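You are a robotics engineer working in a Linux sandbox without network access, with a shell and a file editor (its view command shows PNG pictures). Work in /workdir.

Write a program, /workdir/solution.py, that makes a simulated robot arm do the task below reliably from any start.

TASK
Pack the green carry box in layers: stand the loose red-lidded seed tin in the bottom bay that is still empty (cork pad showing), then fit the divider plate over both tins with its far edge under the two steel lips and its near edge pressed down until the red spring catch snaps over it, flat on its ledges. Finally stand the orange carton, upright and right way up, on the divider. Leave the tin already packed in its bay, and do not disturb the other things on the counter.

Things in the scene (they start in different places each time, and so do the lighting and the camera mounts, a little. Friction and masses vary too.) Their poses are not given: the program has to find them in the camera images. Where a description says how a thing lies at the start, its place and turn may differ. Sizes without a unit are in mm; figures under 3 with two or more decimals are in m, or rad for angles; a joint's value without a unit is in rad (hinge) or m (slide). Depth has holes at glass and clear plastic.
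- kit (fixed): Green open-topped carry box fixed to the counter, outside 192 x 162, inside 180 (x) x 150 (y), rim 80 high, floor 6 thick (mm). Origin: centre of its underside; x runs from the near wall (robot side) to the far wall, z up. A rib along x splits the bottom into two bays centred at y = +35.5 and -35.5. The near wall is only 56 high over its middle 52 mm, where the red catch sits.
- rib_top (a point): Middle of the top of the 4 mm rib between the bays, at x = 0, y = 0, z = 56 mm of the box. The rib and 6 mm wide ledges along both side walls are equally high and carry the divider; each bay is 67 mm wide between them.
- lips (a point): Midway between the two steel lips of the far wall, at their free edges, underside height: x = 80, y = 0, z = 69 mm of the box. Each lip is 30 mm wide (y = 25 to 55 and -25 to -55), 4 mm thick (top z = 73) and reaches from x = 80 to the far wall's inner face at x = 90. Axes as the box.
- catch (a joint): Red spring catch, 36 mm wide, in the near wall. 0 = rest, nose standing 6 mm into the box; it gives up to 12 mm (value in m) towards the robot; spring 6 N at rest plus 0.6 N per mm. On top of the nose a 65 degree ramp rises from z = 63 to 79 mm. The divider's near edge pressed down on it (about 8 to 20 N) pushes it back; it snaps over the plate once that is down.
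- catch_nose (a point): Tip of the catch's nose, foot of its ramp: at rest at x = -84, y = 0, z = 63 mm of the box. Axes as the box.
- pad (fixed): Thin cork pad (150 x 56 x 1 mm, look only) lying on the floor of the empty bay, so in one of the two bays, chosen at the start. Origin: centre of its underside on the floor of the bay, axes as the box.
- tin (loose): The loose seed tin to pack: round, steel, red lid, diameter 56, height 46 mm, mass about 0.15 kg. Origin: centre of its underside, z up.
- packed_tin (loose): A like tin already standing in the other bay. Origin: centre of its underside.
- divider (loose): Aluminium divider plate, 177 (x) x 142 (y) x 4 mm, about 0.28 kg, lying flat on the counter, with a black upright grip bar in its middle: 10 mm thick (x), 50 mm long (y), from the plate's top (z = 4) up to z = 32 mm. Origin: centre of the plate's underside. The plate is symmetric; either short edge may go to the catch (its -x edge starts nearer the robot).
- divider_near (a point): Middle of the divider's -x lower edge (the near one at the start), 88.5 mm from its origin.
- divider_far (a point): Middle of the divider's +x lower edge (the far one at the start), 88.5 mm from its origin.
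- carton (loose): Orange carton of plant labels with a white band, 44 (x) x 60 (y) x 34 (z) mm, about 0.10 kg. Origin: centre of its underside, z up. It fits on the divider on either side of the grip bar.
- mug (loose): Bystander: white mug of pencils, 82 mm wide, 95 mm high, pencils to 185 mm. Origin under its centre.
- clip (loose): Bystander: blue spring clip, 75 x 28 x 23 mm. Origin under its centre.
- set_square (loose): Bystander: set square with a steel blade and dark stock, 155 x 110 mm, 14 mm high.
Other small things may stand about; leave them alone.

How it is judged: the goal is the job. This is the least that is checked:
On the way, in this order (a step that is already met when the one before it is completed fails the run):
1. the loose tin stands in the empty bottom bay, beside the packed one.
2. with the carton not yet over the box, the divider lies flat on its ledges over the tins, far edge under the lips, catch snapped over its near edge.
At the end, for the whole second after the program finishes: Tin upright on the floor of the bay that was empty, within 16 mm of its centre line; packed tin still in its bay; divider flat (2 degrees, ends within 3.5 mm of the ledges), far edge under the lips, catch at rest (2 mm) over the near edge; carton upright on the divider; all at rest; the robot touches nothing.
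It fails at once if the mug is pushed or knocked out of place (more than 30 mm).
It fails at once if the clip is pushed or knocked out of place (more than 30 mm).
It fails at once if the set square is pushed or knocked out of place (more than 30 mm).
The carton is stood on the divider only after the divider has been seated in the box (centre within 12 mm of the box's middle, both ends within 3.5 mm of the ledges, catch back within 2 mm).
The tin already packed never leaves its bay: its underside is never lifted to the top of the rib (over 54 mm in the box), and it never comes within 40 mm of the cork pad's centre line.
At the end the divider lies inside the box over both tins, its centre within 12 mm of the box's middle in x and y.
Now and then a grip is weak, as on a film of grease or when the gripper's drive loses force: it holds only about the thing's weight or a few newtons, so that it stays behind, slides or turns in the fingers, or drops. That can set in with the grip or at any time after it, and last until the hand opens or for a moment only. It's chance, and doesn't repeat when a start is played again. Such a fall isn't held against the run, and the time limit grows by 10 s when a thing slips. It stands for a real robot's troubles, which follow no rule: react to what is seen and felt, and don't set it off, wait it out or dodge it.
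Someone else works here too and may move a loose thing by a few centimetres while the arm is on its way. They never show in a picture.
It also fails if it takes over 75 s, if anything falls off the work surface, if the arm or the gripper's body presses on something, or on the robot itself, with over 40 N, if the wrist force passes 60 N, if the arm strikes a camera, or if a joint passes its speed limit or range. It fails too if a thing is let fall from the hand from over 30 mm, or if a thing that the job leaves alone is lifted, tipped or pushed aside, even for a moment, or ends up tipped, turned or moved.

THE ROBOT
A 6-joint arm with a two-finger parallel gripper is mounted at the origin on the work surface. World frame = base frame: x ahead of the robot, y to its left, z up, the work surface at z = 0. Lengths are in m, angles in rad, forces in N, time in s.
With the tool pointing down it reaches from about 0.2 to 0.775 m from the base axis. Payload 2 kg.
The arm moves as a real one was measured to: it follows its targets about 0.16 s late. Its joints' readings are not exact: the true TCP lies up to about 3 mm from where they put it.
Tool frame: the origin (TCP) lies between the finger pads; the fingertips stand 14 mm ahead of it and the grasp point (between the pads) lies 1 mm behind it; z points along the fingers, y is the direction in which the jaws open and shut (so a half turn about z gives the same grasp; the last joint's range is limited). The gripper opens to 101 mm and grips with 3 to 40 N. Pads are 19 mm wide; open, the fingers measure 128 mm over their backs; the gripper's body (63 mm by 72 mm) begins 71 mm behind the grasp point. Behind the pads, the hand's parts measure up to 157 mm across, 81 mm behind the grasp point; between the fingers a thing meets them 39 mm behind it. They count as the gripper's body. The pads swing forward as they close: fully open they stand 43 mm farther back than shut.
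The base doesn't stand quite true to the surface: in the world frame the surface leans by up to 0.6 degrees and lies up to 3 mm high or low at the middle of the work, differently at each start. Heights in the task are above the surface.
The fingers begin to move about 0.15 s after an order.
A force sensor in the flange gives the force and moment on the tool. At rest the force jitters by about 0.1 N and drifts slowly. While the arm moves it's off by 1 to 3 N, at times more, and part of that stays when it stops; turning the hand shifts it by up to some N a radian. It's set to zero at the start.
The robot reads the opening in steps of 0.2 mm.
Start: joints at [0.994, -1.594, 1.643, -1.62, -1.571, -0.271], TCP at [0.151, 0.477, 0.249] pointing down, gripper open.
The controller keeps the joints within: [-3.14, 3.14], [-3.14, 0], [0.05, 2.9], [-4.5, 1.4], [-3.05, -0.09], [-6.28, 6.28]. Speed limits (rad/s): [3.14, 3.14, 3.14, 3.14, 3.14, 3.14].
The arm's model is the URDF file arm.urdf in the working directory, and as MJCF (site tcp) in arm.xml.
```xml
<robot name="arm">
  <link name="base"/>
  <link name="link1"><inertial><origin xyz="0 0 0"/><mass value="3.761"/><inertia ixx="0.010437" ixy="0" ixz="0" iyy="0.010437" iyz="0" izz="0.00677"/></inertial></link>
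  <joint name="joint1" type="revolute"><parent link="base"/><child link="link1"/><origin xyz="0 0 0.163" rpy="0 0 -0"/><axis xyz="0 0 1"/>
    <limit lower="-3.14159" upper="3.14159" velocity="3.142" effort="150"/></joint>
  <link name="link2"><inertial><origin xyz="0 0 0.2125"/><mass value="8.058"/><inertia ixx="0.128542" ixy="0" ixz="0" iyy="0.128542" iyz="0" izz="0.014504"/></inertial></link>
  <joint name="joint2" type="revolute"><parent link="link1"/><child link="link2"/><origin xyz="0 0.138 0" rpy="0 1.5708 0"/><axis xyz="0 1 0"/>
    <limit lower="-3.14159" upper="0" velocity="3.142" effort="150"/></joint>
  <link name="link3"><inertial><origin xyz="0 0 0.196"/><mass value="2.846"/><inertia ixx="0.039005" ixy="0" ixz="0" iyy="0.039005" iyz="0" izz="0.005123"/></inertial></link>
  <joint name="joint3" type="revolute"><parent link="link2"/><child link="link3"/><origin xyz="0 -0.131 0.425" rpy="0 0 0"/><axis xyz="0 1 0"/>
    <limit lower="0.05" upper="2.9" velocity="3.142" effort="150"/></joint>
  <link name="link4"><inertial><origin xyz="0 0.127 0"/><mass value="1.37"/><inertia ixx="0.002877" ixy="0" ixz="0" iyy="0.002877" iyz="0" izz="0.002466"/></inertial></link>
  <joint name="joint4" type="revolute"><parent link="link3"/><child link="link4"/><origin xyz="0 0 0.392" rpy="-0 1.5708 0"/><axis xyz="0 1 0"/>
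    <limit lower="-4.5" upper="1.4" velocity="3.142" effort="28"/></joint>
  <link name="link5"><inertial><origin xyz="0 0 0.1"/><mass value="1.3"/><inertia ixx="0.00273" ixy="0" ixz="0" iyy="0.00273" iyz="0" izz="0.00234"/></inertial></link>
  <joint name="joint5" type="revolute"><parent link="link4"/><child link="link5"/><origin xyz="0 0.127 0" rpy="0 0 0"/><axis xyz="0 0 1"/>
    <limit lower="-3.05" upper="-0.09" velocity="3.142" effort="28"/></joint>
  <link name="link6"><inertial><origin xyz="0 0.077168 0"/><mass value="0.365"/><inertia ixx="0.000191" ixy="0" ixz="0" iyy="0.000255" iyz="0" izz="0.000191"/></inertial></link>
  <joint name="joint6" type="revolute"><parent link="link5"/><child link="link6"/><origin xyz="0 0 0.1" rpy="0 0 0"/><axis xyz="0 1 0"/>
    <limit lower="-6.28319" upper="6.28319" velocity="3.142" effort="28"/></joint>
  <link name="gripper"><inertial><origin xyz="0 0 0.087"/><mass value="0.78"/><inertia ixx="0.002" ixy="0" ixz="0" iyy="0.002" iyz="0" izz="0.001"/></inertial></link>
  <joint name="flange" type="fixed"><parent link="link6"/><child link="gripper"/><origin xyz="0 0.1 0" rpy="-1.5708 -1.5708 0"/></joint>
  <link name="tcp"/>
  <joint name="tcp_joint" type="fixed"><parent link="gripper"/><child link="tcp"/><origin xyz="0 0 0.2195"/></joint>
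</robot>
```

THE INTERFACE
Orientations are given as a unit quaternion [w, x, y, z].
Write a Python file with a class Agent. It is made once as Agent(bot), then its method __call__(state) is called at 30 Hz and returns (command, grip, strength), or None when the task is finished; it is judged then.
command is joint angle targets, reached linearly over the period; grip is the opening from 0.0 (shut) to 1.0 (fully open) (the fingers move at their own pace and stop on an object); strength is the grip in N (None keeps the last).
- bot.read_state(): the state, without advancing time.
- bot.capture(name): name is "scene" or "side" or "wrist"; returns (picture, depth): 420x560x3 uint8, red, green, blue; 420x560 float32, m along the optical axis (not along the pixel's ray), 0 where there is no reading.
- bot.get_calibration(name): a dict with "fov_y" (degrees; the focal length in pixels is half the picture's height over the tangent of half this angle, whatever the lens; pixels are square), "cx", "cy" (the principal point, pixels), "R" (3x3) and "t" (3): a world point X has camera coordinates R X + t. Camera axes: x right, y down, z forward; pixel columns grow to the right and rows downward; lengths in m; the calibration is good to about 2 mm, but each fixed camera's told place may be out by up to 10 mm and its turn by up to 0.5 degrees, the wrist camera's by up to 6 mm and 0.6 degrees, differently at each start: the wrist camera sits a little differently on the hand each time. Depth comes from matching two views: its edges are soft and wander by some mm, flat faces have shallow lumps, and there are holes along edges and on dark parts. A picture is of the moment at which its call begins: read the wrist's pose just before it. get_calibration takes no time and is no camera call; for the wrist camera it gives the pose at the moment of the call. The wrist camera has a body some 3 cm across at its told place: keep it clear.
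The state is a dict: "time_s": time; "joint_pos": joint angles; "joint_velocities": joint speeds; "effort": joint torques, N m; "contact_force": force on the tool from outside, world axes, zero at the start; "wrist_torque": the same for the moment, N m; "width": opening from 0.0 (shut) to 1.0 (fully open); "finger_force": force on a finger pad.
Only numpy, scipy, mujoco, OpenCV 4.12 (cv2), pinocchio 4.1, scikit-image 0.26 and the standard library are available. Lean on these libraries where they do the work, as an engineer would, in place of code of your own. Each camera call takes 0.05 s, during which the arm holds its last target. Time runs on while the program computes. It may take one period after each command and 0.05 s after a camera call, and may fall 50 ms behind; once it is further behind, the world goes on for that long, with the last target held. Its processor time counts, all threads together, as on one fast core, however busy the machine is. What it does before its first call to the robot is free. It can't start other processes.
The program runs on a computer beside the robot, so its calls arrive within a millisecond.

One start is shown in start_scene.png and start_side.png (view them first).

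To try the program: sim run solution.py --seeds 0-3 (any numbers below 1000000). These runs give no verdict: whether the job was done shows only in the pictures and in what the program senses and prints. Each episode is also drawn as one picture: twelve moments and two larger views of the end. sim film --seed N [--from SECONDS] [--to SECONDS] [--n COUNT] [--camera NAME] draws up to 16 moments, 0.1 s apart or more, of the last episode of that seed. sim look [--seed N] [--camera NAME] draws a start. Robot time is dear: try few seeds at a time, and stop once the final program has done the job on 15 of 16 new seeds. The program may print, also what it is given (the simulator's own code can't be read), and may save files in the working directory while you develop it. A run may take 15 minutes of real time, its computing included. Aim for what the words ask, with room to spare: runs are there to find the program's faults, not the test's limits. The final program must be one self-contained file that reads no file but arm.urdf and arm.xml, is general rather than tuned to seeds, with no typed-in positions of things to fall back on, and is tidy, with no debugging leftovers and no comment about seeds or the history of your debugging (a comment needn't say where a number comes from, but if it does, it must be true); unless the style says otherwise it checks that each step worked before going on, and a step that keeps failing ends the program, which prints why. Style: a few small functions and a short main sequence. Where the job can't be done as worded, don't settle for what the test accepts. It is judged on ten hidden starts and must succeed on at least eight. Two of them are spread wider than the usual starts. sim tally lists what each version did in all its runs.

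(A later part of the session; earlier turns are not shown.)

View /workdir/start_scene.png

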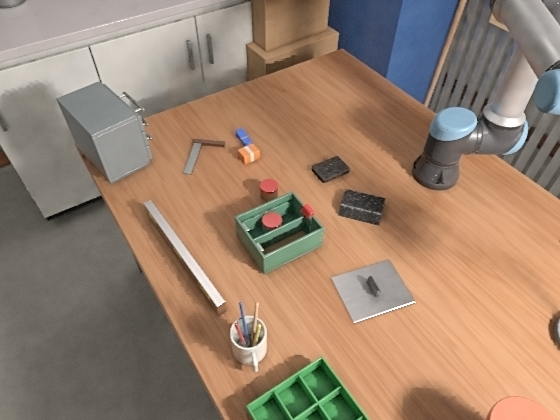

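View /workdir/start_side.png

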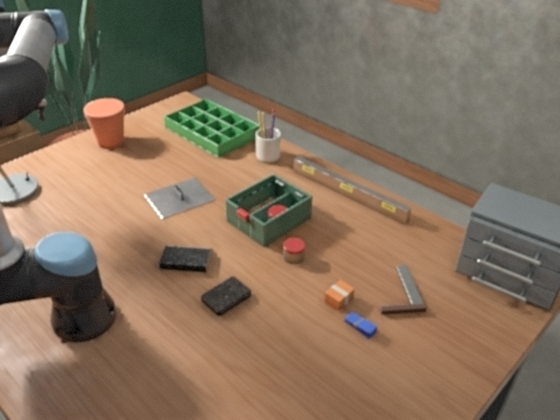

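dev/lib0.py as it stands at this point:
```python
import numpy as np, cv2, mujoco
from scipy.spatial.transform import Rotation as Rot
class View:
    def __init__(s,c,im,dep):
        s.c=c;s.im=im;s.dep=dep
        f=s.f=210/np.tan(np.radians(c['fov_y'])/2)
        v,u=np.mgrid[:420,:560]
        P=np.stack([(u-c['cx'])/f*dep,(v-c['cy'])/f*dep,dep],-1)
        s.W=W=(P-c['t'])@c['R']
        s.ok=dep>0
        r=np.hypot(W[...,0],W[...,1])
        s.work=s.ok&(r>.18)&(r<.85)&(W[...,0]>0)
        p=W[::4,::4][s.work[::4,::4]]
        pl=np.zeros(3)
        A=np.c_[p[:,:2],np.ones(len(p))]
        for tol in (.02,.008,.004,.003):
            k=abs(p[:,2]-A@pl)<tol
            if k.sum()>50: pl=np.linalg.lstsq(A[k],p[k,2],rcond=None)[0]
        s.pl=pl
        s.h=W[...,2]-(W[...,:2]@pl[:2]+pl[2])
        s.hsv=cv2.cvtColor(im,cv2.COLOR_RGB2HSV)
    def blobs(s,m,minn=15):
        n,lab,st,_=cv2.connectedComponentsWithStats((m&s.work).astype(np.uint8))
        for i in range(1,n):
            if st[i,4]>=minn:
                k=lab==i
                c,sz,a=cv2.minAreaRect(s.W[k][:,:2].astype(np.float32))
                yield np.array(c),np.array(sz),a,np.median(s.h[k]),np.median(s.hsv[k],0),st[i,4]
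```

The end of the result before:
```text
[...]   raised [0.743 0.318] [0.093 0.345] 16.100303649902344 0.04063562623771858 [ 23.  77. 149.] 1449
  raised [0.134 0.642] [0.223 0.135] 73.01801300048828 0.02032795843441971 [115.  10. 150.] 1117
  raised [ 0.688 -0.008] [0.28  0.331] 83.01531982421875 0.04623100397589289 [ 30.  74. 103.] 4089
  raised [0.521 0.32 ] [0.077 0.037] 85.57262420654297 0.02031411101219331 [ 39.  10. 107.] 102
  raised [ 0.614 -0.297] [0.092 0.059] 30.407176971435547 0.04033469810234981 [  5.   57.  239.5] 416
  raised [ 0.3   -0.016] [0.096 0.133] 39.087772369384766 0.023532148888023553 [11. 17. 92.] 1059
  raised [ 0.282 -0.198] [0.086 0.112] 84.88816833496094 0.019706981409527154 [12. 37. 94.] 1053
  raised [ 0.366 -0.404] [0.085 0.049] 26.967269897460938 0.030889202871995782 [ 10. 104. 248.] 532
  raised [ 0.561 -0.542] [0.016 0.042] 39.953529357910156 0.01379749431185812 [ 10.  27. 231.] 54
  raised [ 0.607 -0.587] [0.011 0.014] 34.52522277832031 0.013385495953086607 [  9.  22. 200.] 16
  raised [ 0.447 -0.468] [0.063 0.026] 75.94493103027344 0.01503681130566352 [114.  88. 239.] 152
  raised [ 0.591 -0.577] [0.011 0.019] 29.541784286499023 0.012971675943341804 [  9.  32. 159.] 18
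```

```bash
cd /workdir && cat > dev/probe1.py <<'EOF'
import numpy as np, pickle, mujoco
from scipy.spatial.transform import Rotation as Rot, Slerp
def down(yaw): return Rot.from_euler('z',yaw)*Rot.from_euler('x',np.pi)
class Agent:
    def __init__(s, bot):
        s.bot=bot; s.m=mujoco.MjModel.from_xml_path('arm.xml'); s.d=mujoco.MjData(s.m)
        s.st=bot.read_state(); s.q=s.st['joint_pos'].copy(); s.p,s.R=s.fk(s.q); s.g=1.; s.out={}; s.log=[]
        s.gen=s.run()
    def fk(s,q):
        s.d.qpos[:]=q; mujoco.mj_kinematics(s.m,s.d); mujoco.mj_comPos(s.m,s.d)
        return s.d.site_xpos[0].copy(), Rot.from_matrix(s.d.site_xmat[0].reshape(3,3))
    def set(s,p,R):
        J=np.zeros((6,6))
        for _ in range(4):
            a,b=s.fk(s.q); mujoco.mj_jacSite(s.m,s.d,J[:3],J[3:],0)
            s.q=s.q+np.linalg.solve(J,np.r_[p-a,(R*b.inv()).as_rotvec()])
        s.p,s.R=np.array(p),R
    def move(s,p,R,T):
        p0=s.p; sl=Slerp([0,1],Rot.concatenate([s.R,R])); n=int(T*30)
        for i in range(1,n+1):
            u=i/n; u=u**3*(10-15*u+6*u*u); s.set(p0+(np.array(p)-p0)*u,sl(u)); yield
    def wait(s,T):
        for _ in range(int(T*30)): yield
    def cap(s,key,n='wrist'):
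        st=s.bot.read_state(); c=s.bot.get_calibration(n); s.out[key]=((c,)+tuple(s.bot.capture(n)),st)
    def run(s):
        Y=np.pi/2
        yield from s.move([.512,.31,.2],down(Y+.035),1.6); yield from s.wait(.5); s.cap('div20')
        s.cap('scene','scene'); s.cap('side','side')
        yield from s.move([.512,.31,.12],down(Y+.035),.8); yield from s.wait(.5); s.cap('div12')
        yield from s.move([.512,.31,.06],down(Y+.035),.8); yield from s.wait(.5); s.cap('div06')
        yield from s.move([.512,.31,.25],down(Y+.035),.8)
        yield from s.move([.63,-.02,.25],down(Y+.24),1.2); yield from s.wait(.5); s.cap('box25')
        yield from s.move([.63,-.02,.15],down(Y+.24),.8); yield from s.wait(.5); s.cap('box15')
        yield from s.move([.612,-.305,.15],down(Y+.24),1.2); yield from s.wait(.5); s.cap('tin15')
        yield from s.move([.612,-.305,.07],down(Y+.24),.8); yield from s.wait(.5); s.cap('tin07')
        yield from s.move([.612,-.305,.15],down(Y+.24),.6)
        yield from s.move([.365,-.405,.15],down(Y),1.2); yield from s.wait(.5); s.cap('car15')
        yield from s.move([.365,-.405,.07],down(Y),.8); yield from s.wait(.5); s.cap('car07')
        yield from s.move([.365,-.405,.15],down(Y),.6)
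        yield from s.move([.45,-.22,.15],down(Y),1.); yield from s.wait(.3)
        for g in (1,.8,.6,.4,.2,0):
            s.g=g; yield from s.wait(.7); s.cap('g%.1f'%g)
        yield from s.move([.45,-.22,.03],down(Y),1.); yield from s.wait(.4)
        f0=s.st['contact_force'].copy()
        while s.st['contact_force'][2]-f0[2]<4 and s.p[2]>0:
            s.set(s.p-[0,0,.008/30],s.R); yield
        yield from s.wait(1); s.cap('touch')
        yield from s.move([.45,-.22,.1],down(Y),.8); yield from s.wait(.3)
        s.g=1; yield from s.wait(1.2)
        pickle.dump((s.out,s.log),open('/workdir/dev/probe1.pkl','wb'))
    def __call__(s,state):
        s.st=state
        s.log.append(np.r_[state['time_s'],s.p,s.fk(state['joint_pos'])[0],state['contact_force'],state['width'],s.g,state['finger_force'],state['wrist_torque']])
        try: next(s.gen)
        except StopIteration: return None
        return s.q,s.g,40.
EOF
sim run dev/probe1.py --seeds 1
cat > dev/v2.py <<'EOF'
import pickle,sys;sys.path.insert(0,'dev')
from lib0 import *
o,log=pickle.load(open('dev/probe1.pkl','rb'))
def sheet(keys,fn,lo=-.01,hi=.09):
    rows=[]
    for k in keys:
        v=View(*o[k][0]); print(k,v.pl)
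        z=cv2.applyColorMap(np.clip((v.h-lo)/(hi-lo)*255,0,255).astype(np.uint8),cv2.COLORMAP_TURBO);z[~v.ok]=0
        rows.append(np.vstack([v.im[...,::-1],z]))
    cv2.imwrite(fn,np.hstack(rows))
sheet(['div20','div12','div06'],'dev/a.png',-.005,.035);sheet(['box25','box15','tin15'],'dev/b.png');sheet(['tin07','car15','car07'],'dev/c.png')
cv2.imwrite('dev/d.png',np.vstack([np.hstack([o['g%.1f'%g][0][1][...,::-1] for g in r]) for r in [(1,.8,.6),(.4,.2,0)]]))
EOF
python dev/v2.py; ls pics
```

```text
seed 1: ran (30.62 s, 0.42 s of it while the program computed)
  peaks (forces smoothed over 0.04 s; joint_speed as a share of its limit): {'wrist_N': 33.76, 'joint_speed': 0.38}
seed 1 drawn, picture: /workdir/pics/film_2_1.png
1 run
div20 [-0.01122026 -0.00855782  0.00992601]
div12 [-0.01120462 -0.00868737  0.01010084]
div06 [-0.01200501 -0.00978042  0.01107663]
box25 [-0.01372262 -0.00728241  0.00914039]
box15 [-0.01345607 -0.00750742  0.00902332]
tin15 [-0.01461883 -0.00559291  0.00843692]
tin07 [-0.01470674 -0.00546299  0.00859419]
car15 [-0.01569541 -0.00278145  0.00747437]
car07 [-0.01577339 -0.00277022  0.00759501]
film_2_1.png
look_1.png
look_2.png
look_3.png
look_4.png
look_5.png
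look_6.png
```

View /workdir/dev/a.png

View /workdir/dev/b.png

View /workdir/dev/c.png

View /workdir/dev/d.png

View /workdir/pics/film_2_1.png

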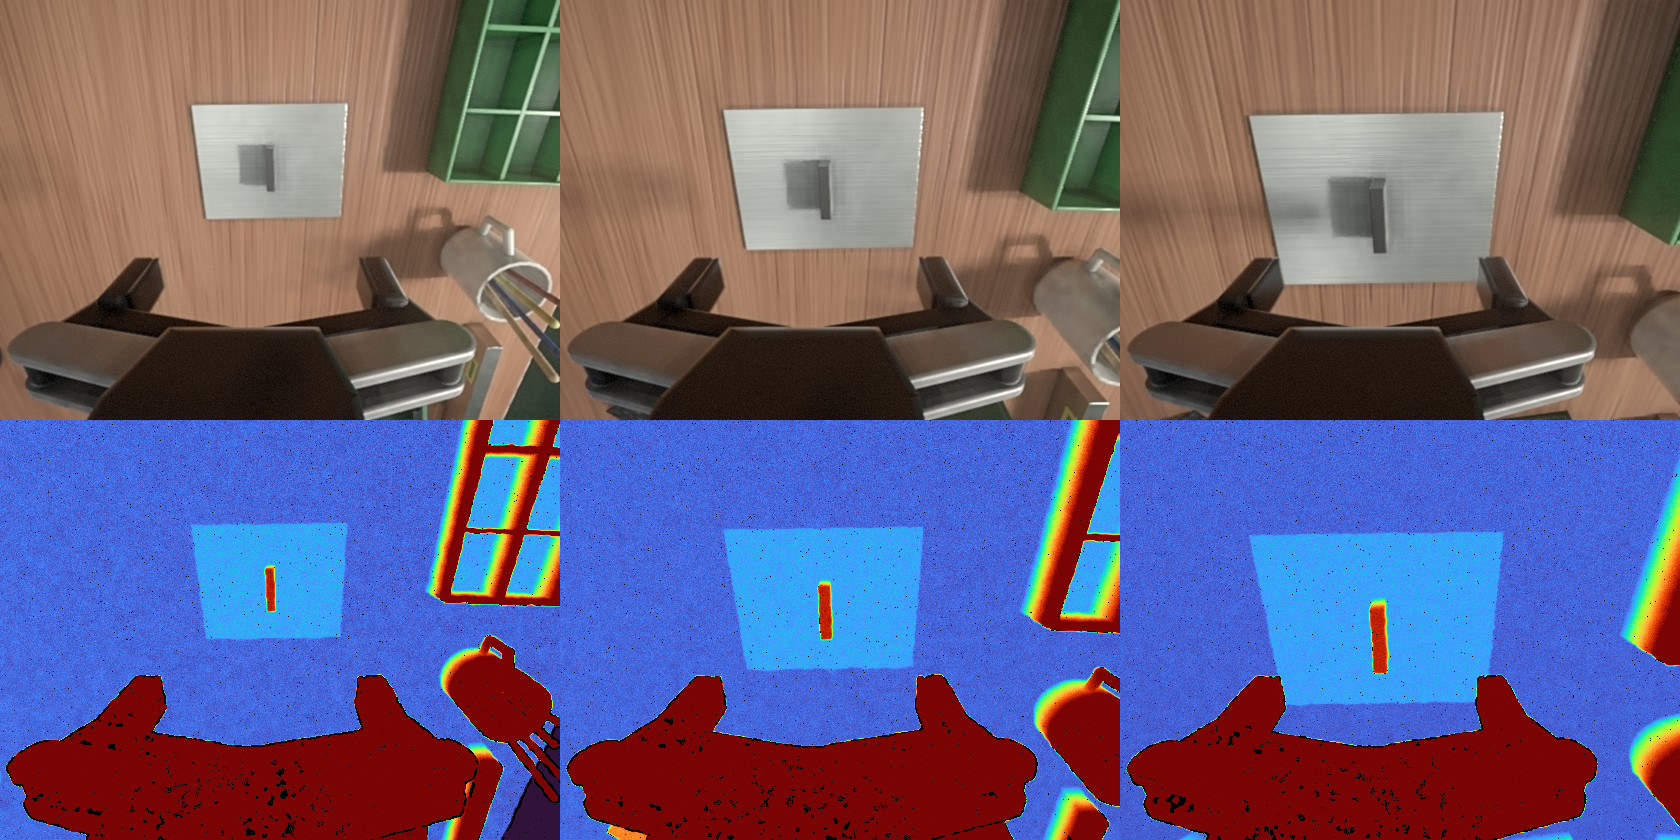

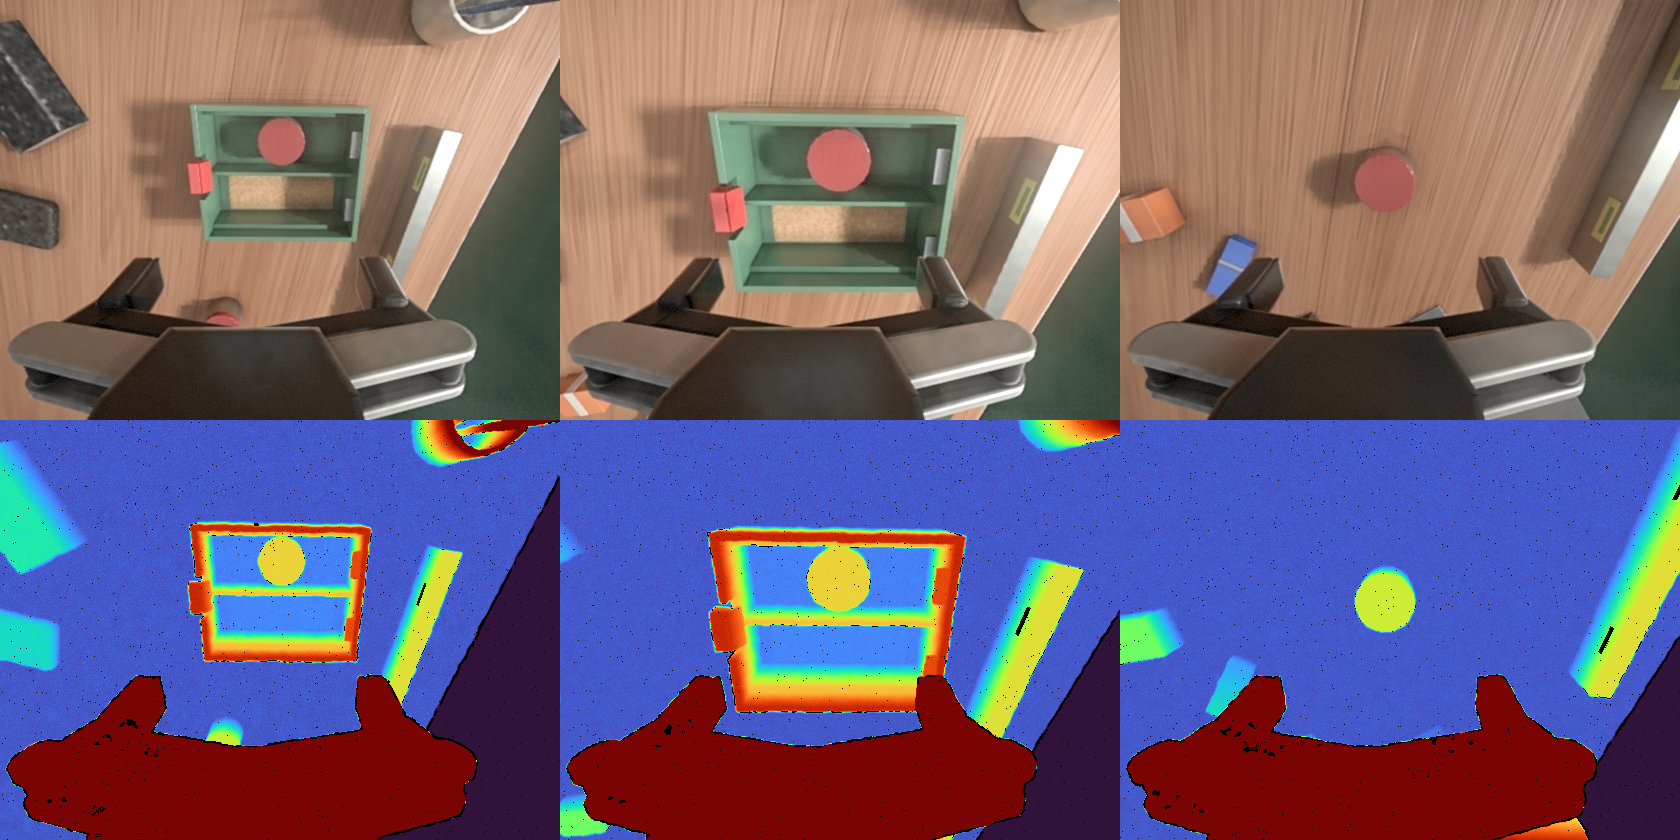

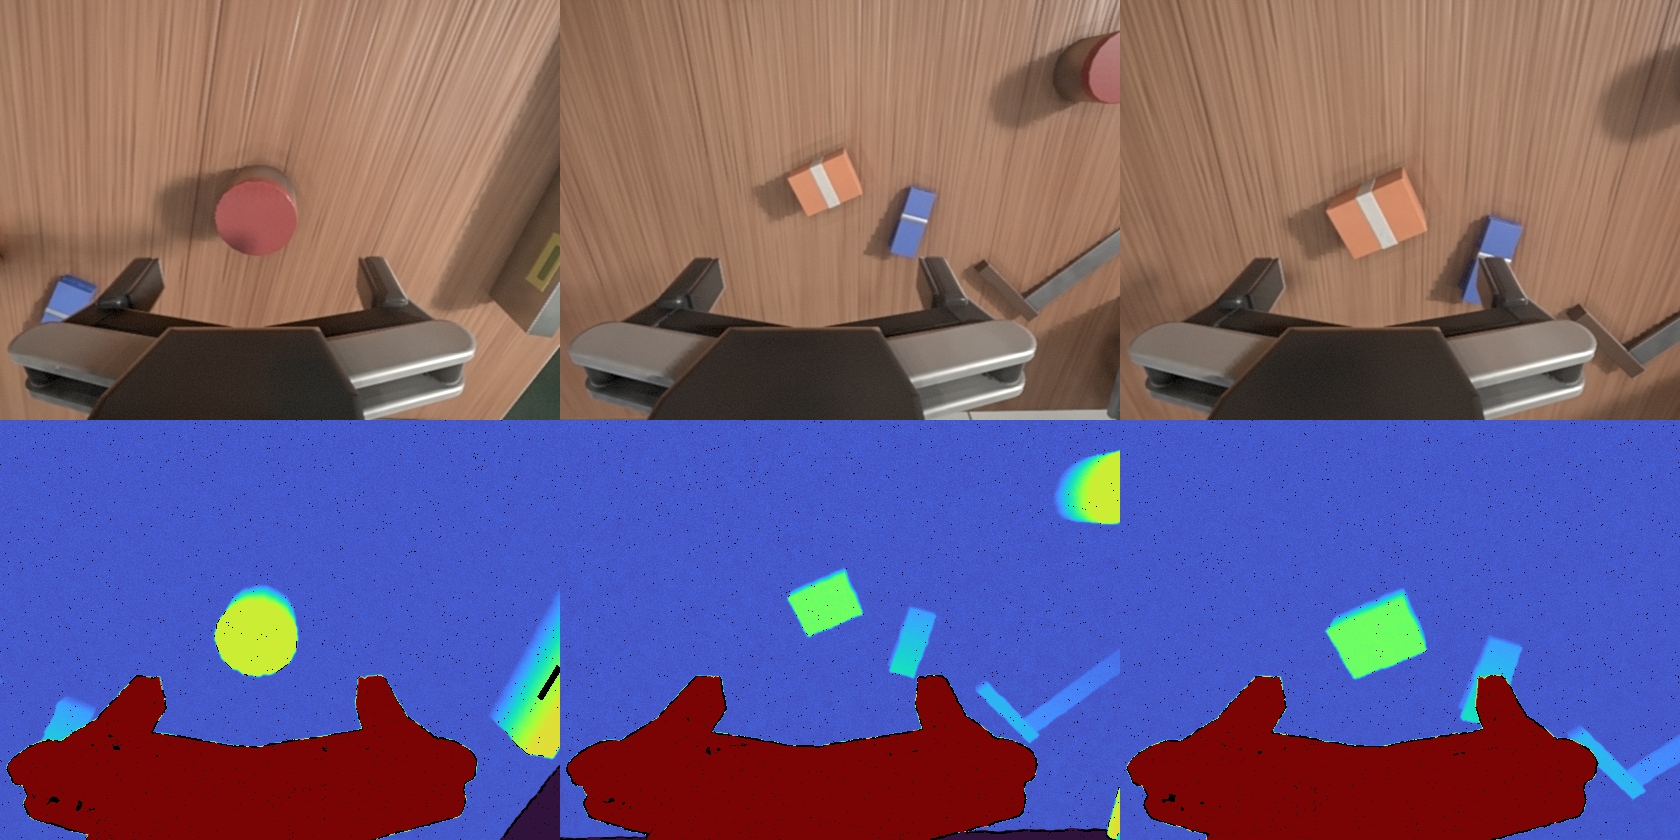

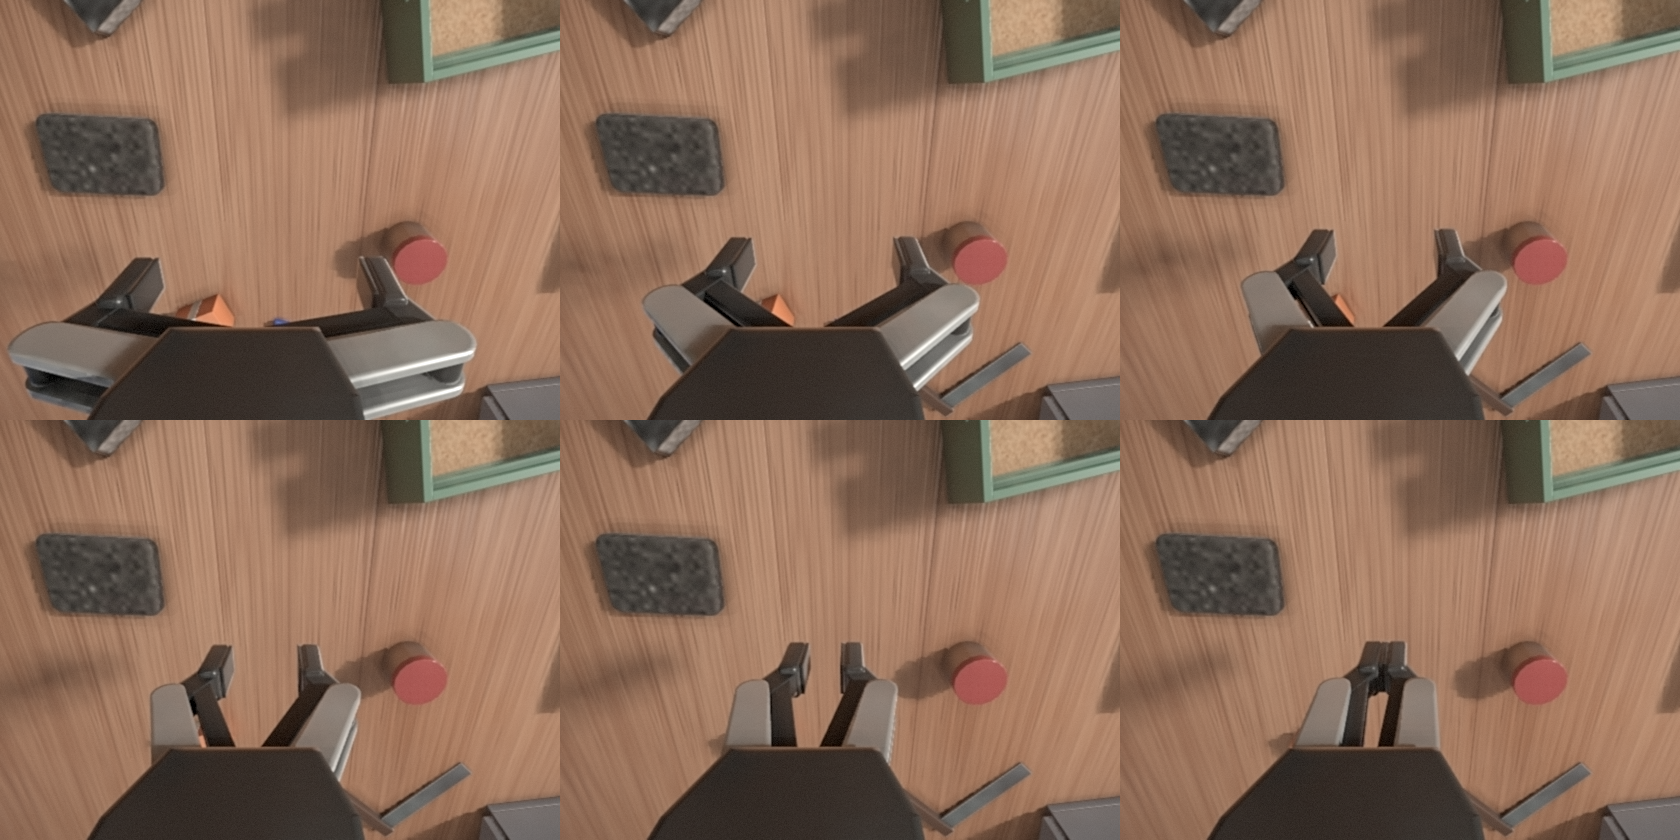

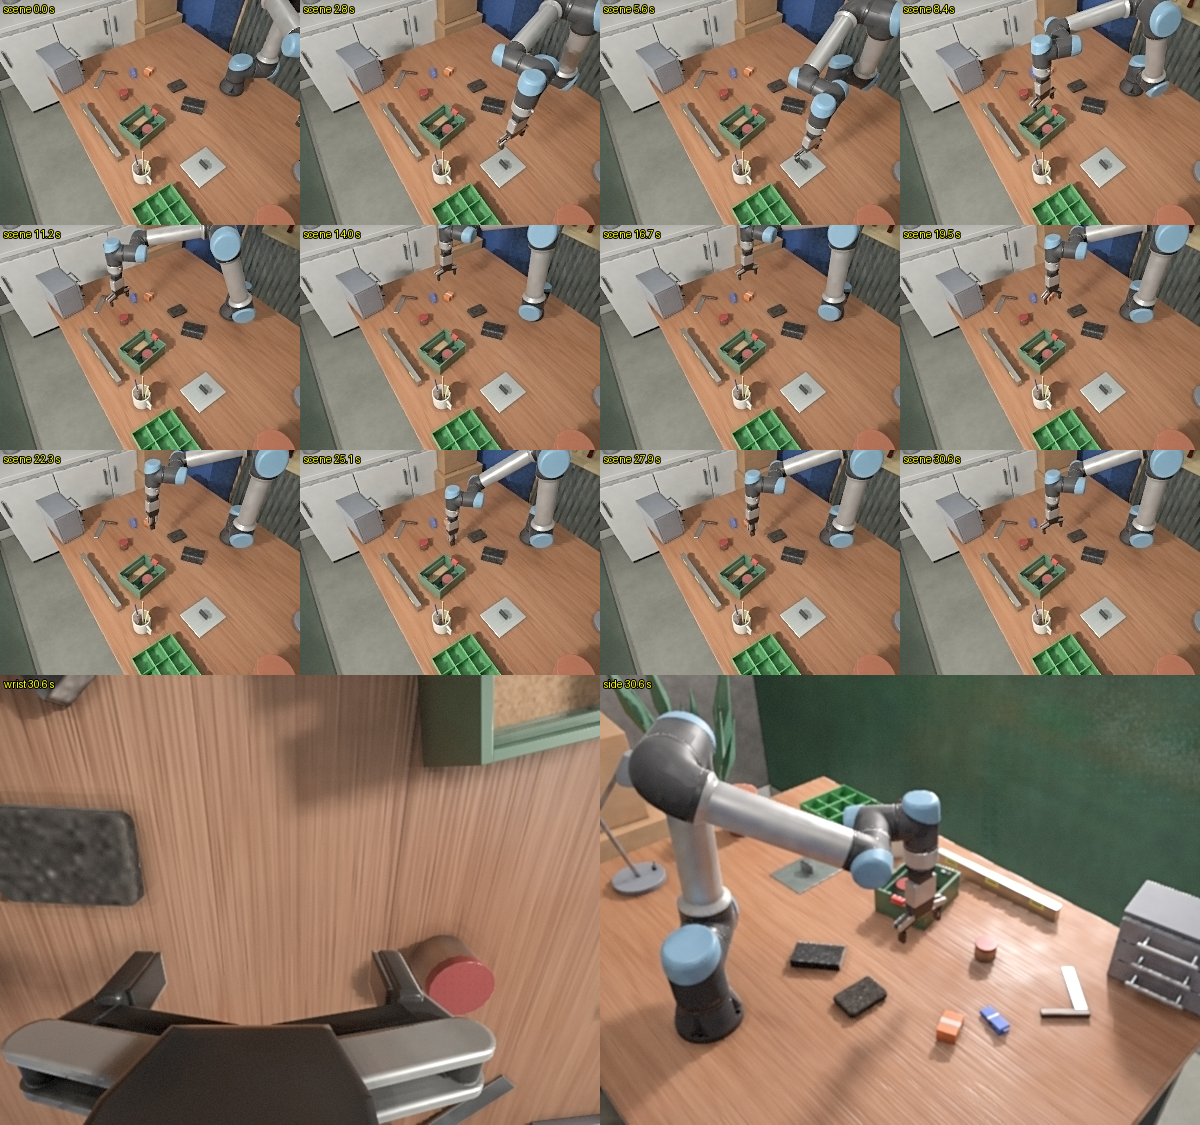

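```bash
cd /workdir && cat > dev/v3.py <<'EOF'
import pickle,sys;sys.path.insert(0,'dev')
from lib0 import *
np.set_printoptions(precision=2,suppress=True,linewidth=200)
o,log=pickle.load(open('dev/probe1.pkl','rb'));L=np.array(log)
i=np.argmax(L[:,9]>4)
print('touch')
for r in L[i-6:i+16]: print('%.2f'%r[0],r[1:7]*1000,r[7:10],r[10]*101)
print('free')
for r in L[:330:5]: print('%.2f'%r[0],r[1:4]*1000,(r[4:7]-r[1:4])*1000,r[7:10])
print('grip')
for r in L[-42::2]: print('%.2f'%r[0],r[10:13])
m=mujoco.MjModel.from_xml_path('arm.xml');d=mujoco.MjData(m)
ims=[]
for g in (1,.8,.6,.4,.2,0):
    vv,st=o['g%.1f'%g];v=View(*vv)
    d.qpos[:]=st['joint_pos'];mujoco.mj_kinematics(m,d)
    T=((v.W-d.site_xpos[0])@d.site_xmat[0].reshape(3,3))[v.ok]*1000
    T=T[T[:,2]<30]
    im=np.zeros((500,700,3),np.uint8)
    u=(T[:,1]*4+350).astype(int);w=(T[:,2]*4+400).astype(int);k=(u>=0)&(u<700)&(w>=0)&(w<500)
    im[w[k],u[k]]=cv2.applyColorMap(np.clip((T[k,0]+15)*5,0,255).astype(np.uint8),cv2.COLORMAP_TURBO)[:,0]
    im[400,::4]=255;im[::4,350]=255;ims.append(im)
    zt=np.percentile(T[:,2],99.97); F=T[(T[:,2]>zt-20)&(T[:,2]<zt-3)]
    print(g,st['width']*101,'tip',zt,[ (np.percentile(F[s*F[:,1]>0],[2,50,98],axis=0)[:,:2].T) for s in(-1,1)])
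cv2.imwrite('dev/a.png',np.vstack([np.hstack(ims[:3]),np.hstack(ims[3:])]))
EOF
python dev/v3.py
```

View /workdir/dev/a.png

```text
touch
25.63 [ 450.   -220.     14.8   450.   -219.99   15.99] [1.45 1.34 0.4 ] -0.0
25.67 [ 450.   -220.     14.53  450.   -220.     15.73] [1.75 1.57 0.31] -0.0
25.70 [ 450.   -220.     14.27  450.   -219.99   15.46] [1.91 1.64 0.19] -0.0
25.73 [ 450.   -220.     14.    450.02 -220.     15.2 ] [1.9  1.44 0.29] -0.0
25.77 [ 450.   -220.     13.73  449.99 -220.01   14.93] [1.64 1.81 0.4 ] -0.0
25.80 [ 450.   -220.     13.47  450.01 -220.     14.67] [1.18 2.   2.83] 0.0
25.83 [ 450.   -220.     13.2   450.07 -220.02   14.53] [-1.47  4.9  12.85] 0.0
25.87 [ 450.   -220.     13.2   450.14 -220.07   14.5 ] [-3.73  7.09 18.39] 0.18336309523809524
25.90 [ 450.   -220.     13.2   450.19 -220.07   14.45] [-5.34  8.44 23.5 ] 0.18336309523809524
25.93 [ 450.   -220.     13.2   450.22 -220.07   14.42] [-6.5   9.45 26.64] 0.18336309523809524
25.97 [ 450.   -220.     13.2   450.25 -220.06   14.4 ] [-7.08 10.01 28.33] 0.18336309523809524
26.00 [ 450.   -220.     13.2   450.27 -220.07   14.4 ] [-7.55 10.21 29.38] 0.18336309523809524
26.03 [ 450.   -220.     13.2   450.28 -220.1    14.4 ] [-8.01 10.34 30.24] 0.18336309523809524
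26.07 [ 450.   -220.     13.2   450.3  -220.06   14.39] [-8.16 10.53 30.43] 0.18336309523809524
26.10 [ 450.   -220.     13.2   450.3  -220.07   14.39] [-8.28 10.53 30.69] 0.18336309523809524
26.13 [ 450.   -220.     13.2   450.32 -220.1    14.41] [-8.36 10.66 30.7 ] 0.18336309523809524
26.17 [ 450.   -220.     13.2   450.31 -220.1    14.42] [-8.41 10.73 31.02] 0.18336309523809524
26.20 [ 450.   -220.     13.2   450.31 -220.06   14.37] [-8.41 10.83 31.03] 0.18336309523809524
26.23 [ 450.   -220.     13.2   450.31 -220.1    14.4 ] [-8.17 10.43 31.11] 0.18336309523809524
26.27 [ 450.   -220.     13.2   450.31 -220.07   14.37] [-8.34 10.68 31.16] 0.18336309523809524
26.30 [ 450.   -220.     13.2   450.32 -220.09   14.41] [-8.43 10.73 31.19] 0.18336309523809524
26.33 [ 450.   -220.     13.2   450.32 -220.06   14.39] [-8.27 10.73 31.25] 0.18336309523809524
free
0.00 [150.51 476.81 248.98] [0. 0. 0.] [0. 0. 0.]
0.17 [153.99 475.2  248.51] [-3.17  1.48  0.45] [-0.32  0.59  0.25]
0.33 [173.84 466.04 245.82] [-16.7    7.76   2.3 ] [-0.76  0.45  0.43]
0.50 [215.58 446.78 240.17] [-35.48  16.65   4.86] [-0.97  1.4   0.77]
0.67 [275.81 418.99 232.01] [-51.9   24.84   7.17] [-0.98  1.09 -0.81]
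0.83 [345.36 386.89 222.58] [-60.82  29.63   8.45] [-0.49  0.75  0.36]
1.00 [412.52 355.91 213.48] [-59.74  29.38   8.35] [0.69 0.45 1.13]
1.17 [466.2  331.13 206.21] [-48.81  24.02   6.9 ] [ 0.55  0.82 -0.94]
1.33 [499.17 315.92 201.74] [-31.19  15.2    4.34] [2.55 0.91 0.55]
1.50 [511.2  310.37 200.11] [-12.82   6.12   1.65] [ 1.98  1.02 -0.29]
1.67 [512. 310. 200.] [-2.29  1.01  0.2 ] [ 1.38  1.71 -0.16]
1.83 [512. 310. 200.] [-0.28  0.11 -0.  ] [ 0.88  1.49 -0.08]
2.00 [512. 310. 200.] [-0.03  0.01 -0.03] [1.04 1.54 0.1 ]
2.60 [512.   310.   199.59] [-0.    0.    0.41] [ 0.97  1.52 -0.22]
2.77 [512.   310.   187.82] [ 0.07  0.02 10.05] [0.87 1.7  0.72]
2.93 [512. 310. 160.] [ 0.27  0.11 23.48] [0.87 1.63 1.43]
3.10 [512.   310.   132.18] [ 0.27  0.1  24.31] [ 1.13  1.61 -0.05]
3.27 [512.   310.   120.41] [ 0.02 -0.   11.54] [ 1.32  1.72 -0.74]
3.43 [512. 310. 120.] [-0.07 -0.02  1.83] [1.37 1.76 0.19]
3.60 [512. 310. 120.] [-0.02  0.    0.21] [ 1.84  2.02 -0.21]
3.77 [512. 310. 120.] [-0.01  0.01  0.02] [ 1.59  2.08 -0.29]
3.98 [512.   310.   119.04] [ 0.02 -0.    0.96] [1.71 2.24 0.04]
4.15 [512.   310.   107.41] [0.11 0.04 9.82] [1.66 1.74 0.66]
4.32 [512.   310.    85.33] [ 0.21  0.08 18.73] [1.8  1.49 0.52]
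4.48 [512.   310.    66.21] [ 0.13  0.05 16.9 ] [1.54 1.7  0.26]
4.65 [512.   310.    60.04] [-0.08 -0.04  6.49] [1.71 1.05 0.03]
4.82 [512. 310.  60.] [-0.08 -0.02  0.87] [1.7  2.08 0.1 ]
4.98 [512. 310.  60.] [-0.03 -0.01  0.08] [1.31 1.16 0.58]
5.15 [512. 310.  60.] [ 0.   -0.01  0.03] [1.54 1.59 0.77]
5.37 [512.   310.    66.74] [-0.09 -0.03 -6.45] [1.57 1.65 0.4 ]
5.53 [512.   310.   112.29] [ -0.32  -0.13 -38.37] [ 1.98  1.8  -1.46]
5.70 [512.   310.   184.14] [  0.57   0.16 -61.57] [ 0.95  1.11 -1.69]
5.87 [512.   310.   237.74] [  1.48   0.5  -48.36] [1.84 1.81 0.63]
6.03 [512. 310. 250.] [  1.02   0.35 -14.47] [1.48 0.95 2.3 ]
6.20 [514.54 302.9  250.  ] [-2.09  6.61 -1.84] [0.69 2.55 0.25]
6.37 [527.92 265.47 250.  ] [-11.18  31.53  -0.22] [ 0.63  3.03 -0.71]
6.53 [552.9  195.62 250.  ] [-20.77  59.81   0.01] [ 1.13  3.67 -0.18]
6.70 [583.19 110.91 250.  ] [-25.09  74.53   0.1 ] [-0.22  0.61  0.68]
6.87 [609.88  36.27 250.  ] [-22.35  67.88   0.09] [ 2.7   2.81 -0.16]
7.03 [625.81  -8.29 250.  ] [-13.99  42.76   0.02] [ 2.41  1.54 -0.29]
7.20 [629.98 -19.93 250.  ] [-4.58 13.83 -0.14] [ 1.76  1.49 -0.23]
7.37 [630. -20. 250.] [-0.66  1.87 -0.13] [1.69 2.23 0.57]
7.53 [630. -20. 250.] [-0.08  0.2  -0.05] [ 1.51  2.87 -0.24]
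7.70 [630. -20. 250.] [-0.01  0.03 -0.  ] [1.8  2.74 0.09]
7.92 [630.   -20.   246.45] [0.03 0.02 3.39] [1.42 2.73 0.37]
8.08 [630.   -20.   222.48] [ 0.23 -0.05 20.19] [1.75 2.84 1.51]
8.25 [630.   -20.   184.66] [ 0.44 -0.1  32.26] [1.04 2.84 0.66]
8.42 [630.   -20.   156.45] [ 0.31 -0.07 25.3 ] [2.11 2.74 0.38]
8.58 [630. -20. 150.] [-0.08  0.03  7.57] [ 1.93  2.99 -0.91]
8.75 [630. -20. 150.] [-0.05  0.    0.96] [2.1  2.74 0.15]
8.92 [630. -20. 150.] [-0.02  0.02  0.11] [1.58 2.89 0.32]
9.08 [630. -20. 150.] [-0.    0.03  0.01] [1.78 2.8  0.33]
9.30 [629.61 -26.13 150.  ] [0.36 5.65 0.02] [1.97 3.52 0.4 ]
9.47 [627.57 -58.46 150.  ] [ 1.77 27.26  0.03] [ 2.12  4.23 -0.22]
9.63 [ 623.76 -118.79  150.  ] [ 3.62 51.62  0.06] [ 1.31  3.72 -0.08]
9.80 [ 619.14 -191.94  150.  ] [ 4.98 64.05  0.03] [2.02 2.66 1.7 ]
9.97 [ 615.07 -256.41  150.  ] [ 4.82 58.07  0.11] [ 1.45  2.6  -0.95]
10.13 [ 612.64 -294.88  150.  ] [ 3.04 36.45  0.01] [2.69 1.53 0.41]
10.30 [ 612.   -304.94  150.  ] [ 0.9  11.74 -0.02] [ 2.79  1.43 -0.02]
10.47 [ 612. -305.  150.] [ 0.06  1.56 -0.08] [2.24 2.76 0.19]
10.63 [ 612. -305.  150.] [-0.    0.18 -0.  ] [ 2.24  3.23 -0.09]
10.80 [ 612. -305.  150.] [-0.    0.01  0.01] [2.1  3.04 0.06]
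11.02 [ 612.   -305.    147.16] [0.03 0.01 2.7 ] [2.29 3.17 0.3 ]
11.18 [ 612.   -305.    127.98] [ 0.15 -0.13 16.15] [1.93 2.84 1.27]
11.35 [ 612.   -305.     97.73] [ 0.25 -0.2  25.86] [2.49 3.35 0.3 ]
11.52 [ 612.   -305.     75.16] [ 0.14 -0.11 20.24] [ 2.21  2.21 -0.23]
grip
27.82 [-0.  0.  0.]
27.88 [-0.  0.  0.]
27.95 [-0.  0.  0.]
28.02 [-0.  1.  0.]
28.08 [-0.  1.  0.]
28.15 [0.01 1.   0.  ]
28.22 [0.09 1.   0.  ]
28.28 [0.18 1.   0.  ]
28.35 [0.26 1.   0.  ]
28.42 [0.34 1.   0.  ]
28.48 [0.43 1.   0.  ]
28.55 [0.51 1.   0.  ]
28.62 [0.6 1.  0. ]
28.68 [0.68 1.   0.  ]
28.75 [0.76 1.   0.  ]
28.82 [0.84 1.   0.  ]
28.88 [0.91 1.   0.  ]
28.95 [0.96 1.   0.  ]
29.02 [1. 1. 0.]
29.08 [1. 1. 0.]
29.15 [1. 1. 0.]
1 101.03306547619047 tip 20.229350564391325 [array([[-175.13,  -75.43,  -16.69],
       [-211.08, -179.38,  -71.9 ]]), array([[-168.73,  -64.63,  -15.86],
       [  29.75,   62.74,  156.63]])]
0.8 80.863125 tip 21.694320659854988 [array([[-178.73,  -23.16,   -2.96],
       [-165.33,  -51.73,  -16.45]]), array([[-102.68,  -13.17,   -2.81],
       [  14.76,   39.72,   70.14]])]
0.6 60.50982142857143 tip 23.66346348546352 [array([[-85.31,  -9.81,   4.05],
       [-71.87, -40.25, -19.75]]), array([[-94.35,  -8.18,   4.66],
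       [ 26.12,  28.16,  79.17]])]
0.4 40.33988095238095 tip 24.38625583286241 [array([[-79.71,  -5.33,   6.11],
       [-91.07, -29.27, -25.3 ]]), array([[-39.71,  -0.45,   6.81],
       [ 14.78,  17.81,  57.03]])]
0.2 20.169940476190476 tip 24.740813075398453 [array([[-67.87,   2.33,   7.5 ],
       [-72.35, -18.1 , -13.46]]), array([[-104.3 ,    3.56,    7.31],
       [   5.08,   11.86,   45.54]])]
0 -0.0 tip 25.310151660062363 [array([[-157.08,    6.29,    7.48],
       [-149.55,   -8.15,   -0.61]]), array([[-1.92,  6.65,  7.8 ],
       [ 0.32,  4.89,  8.65]])]
```

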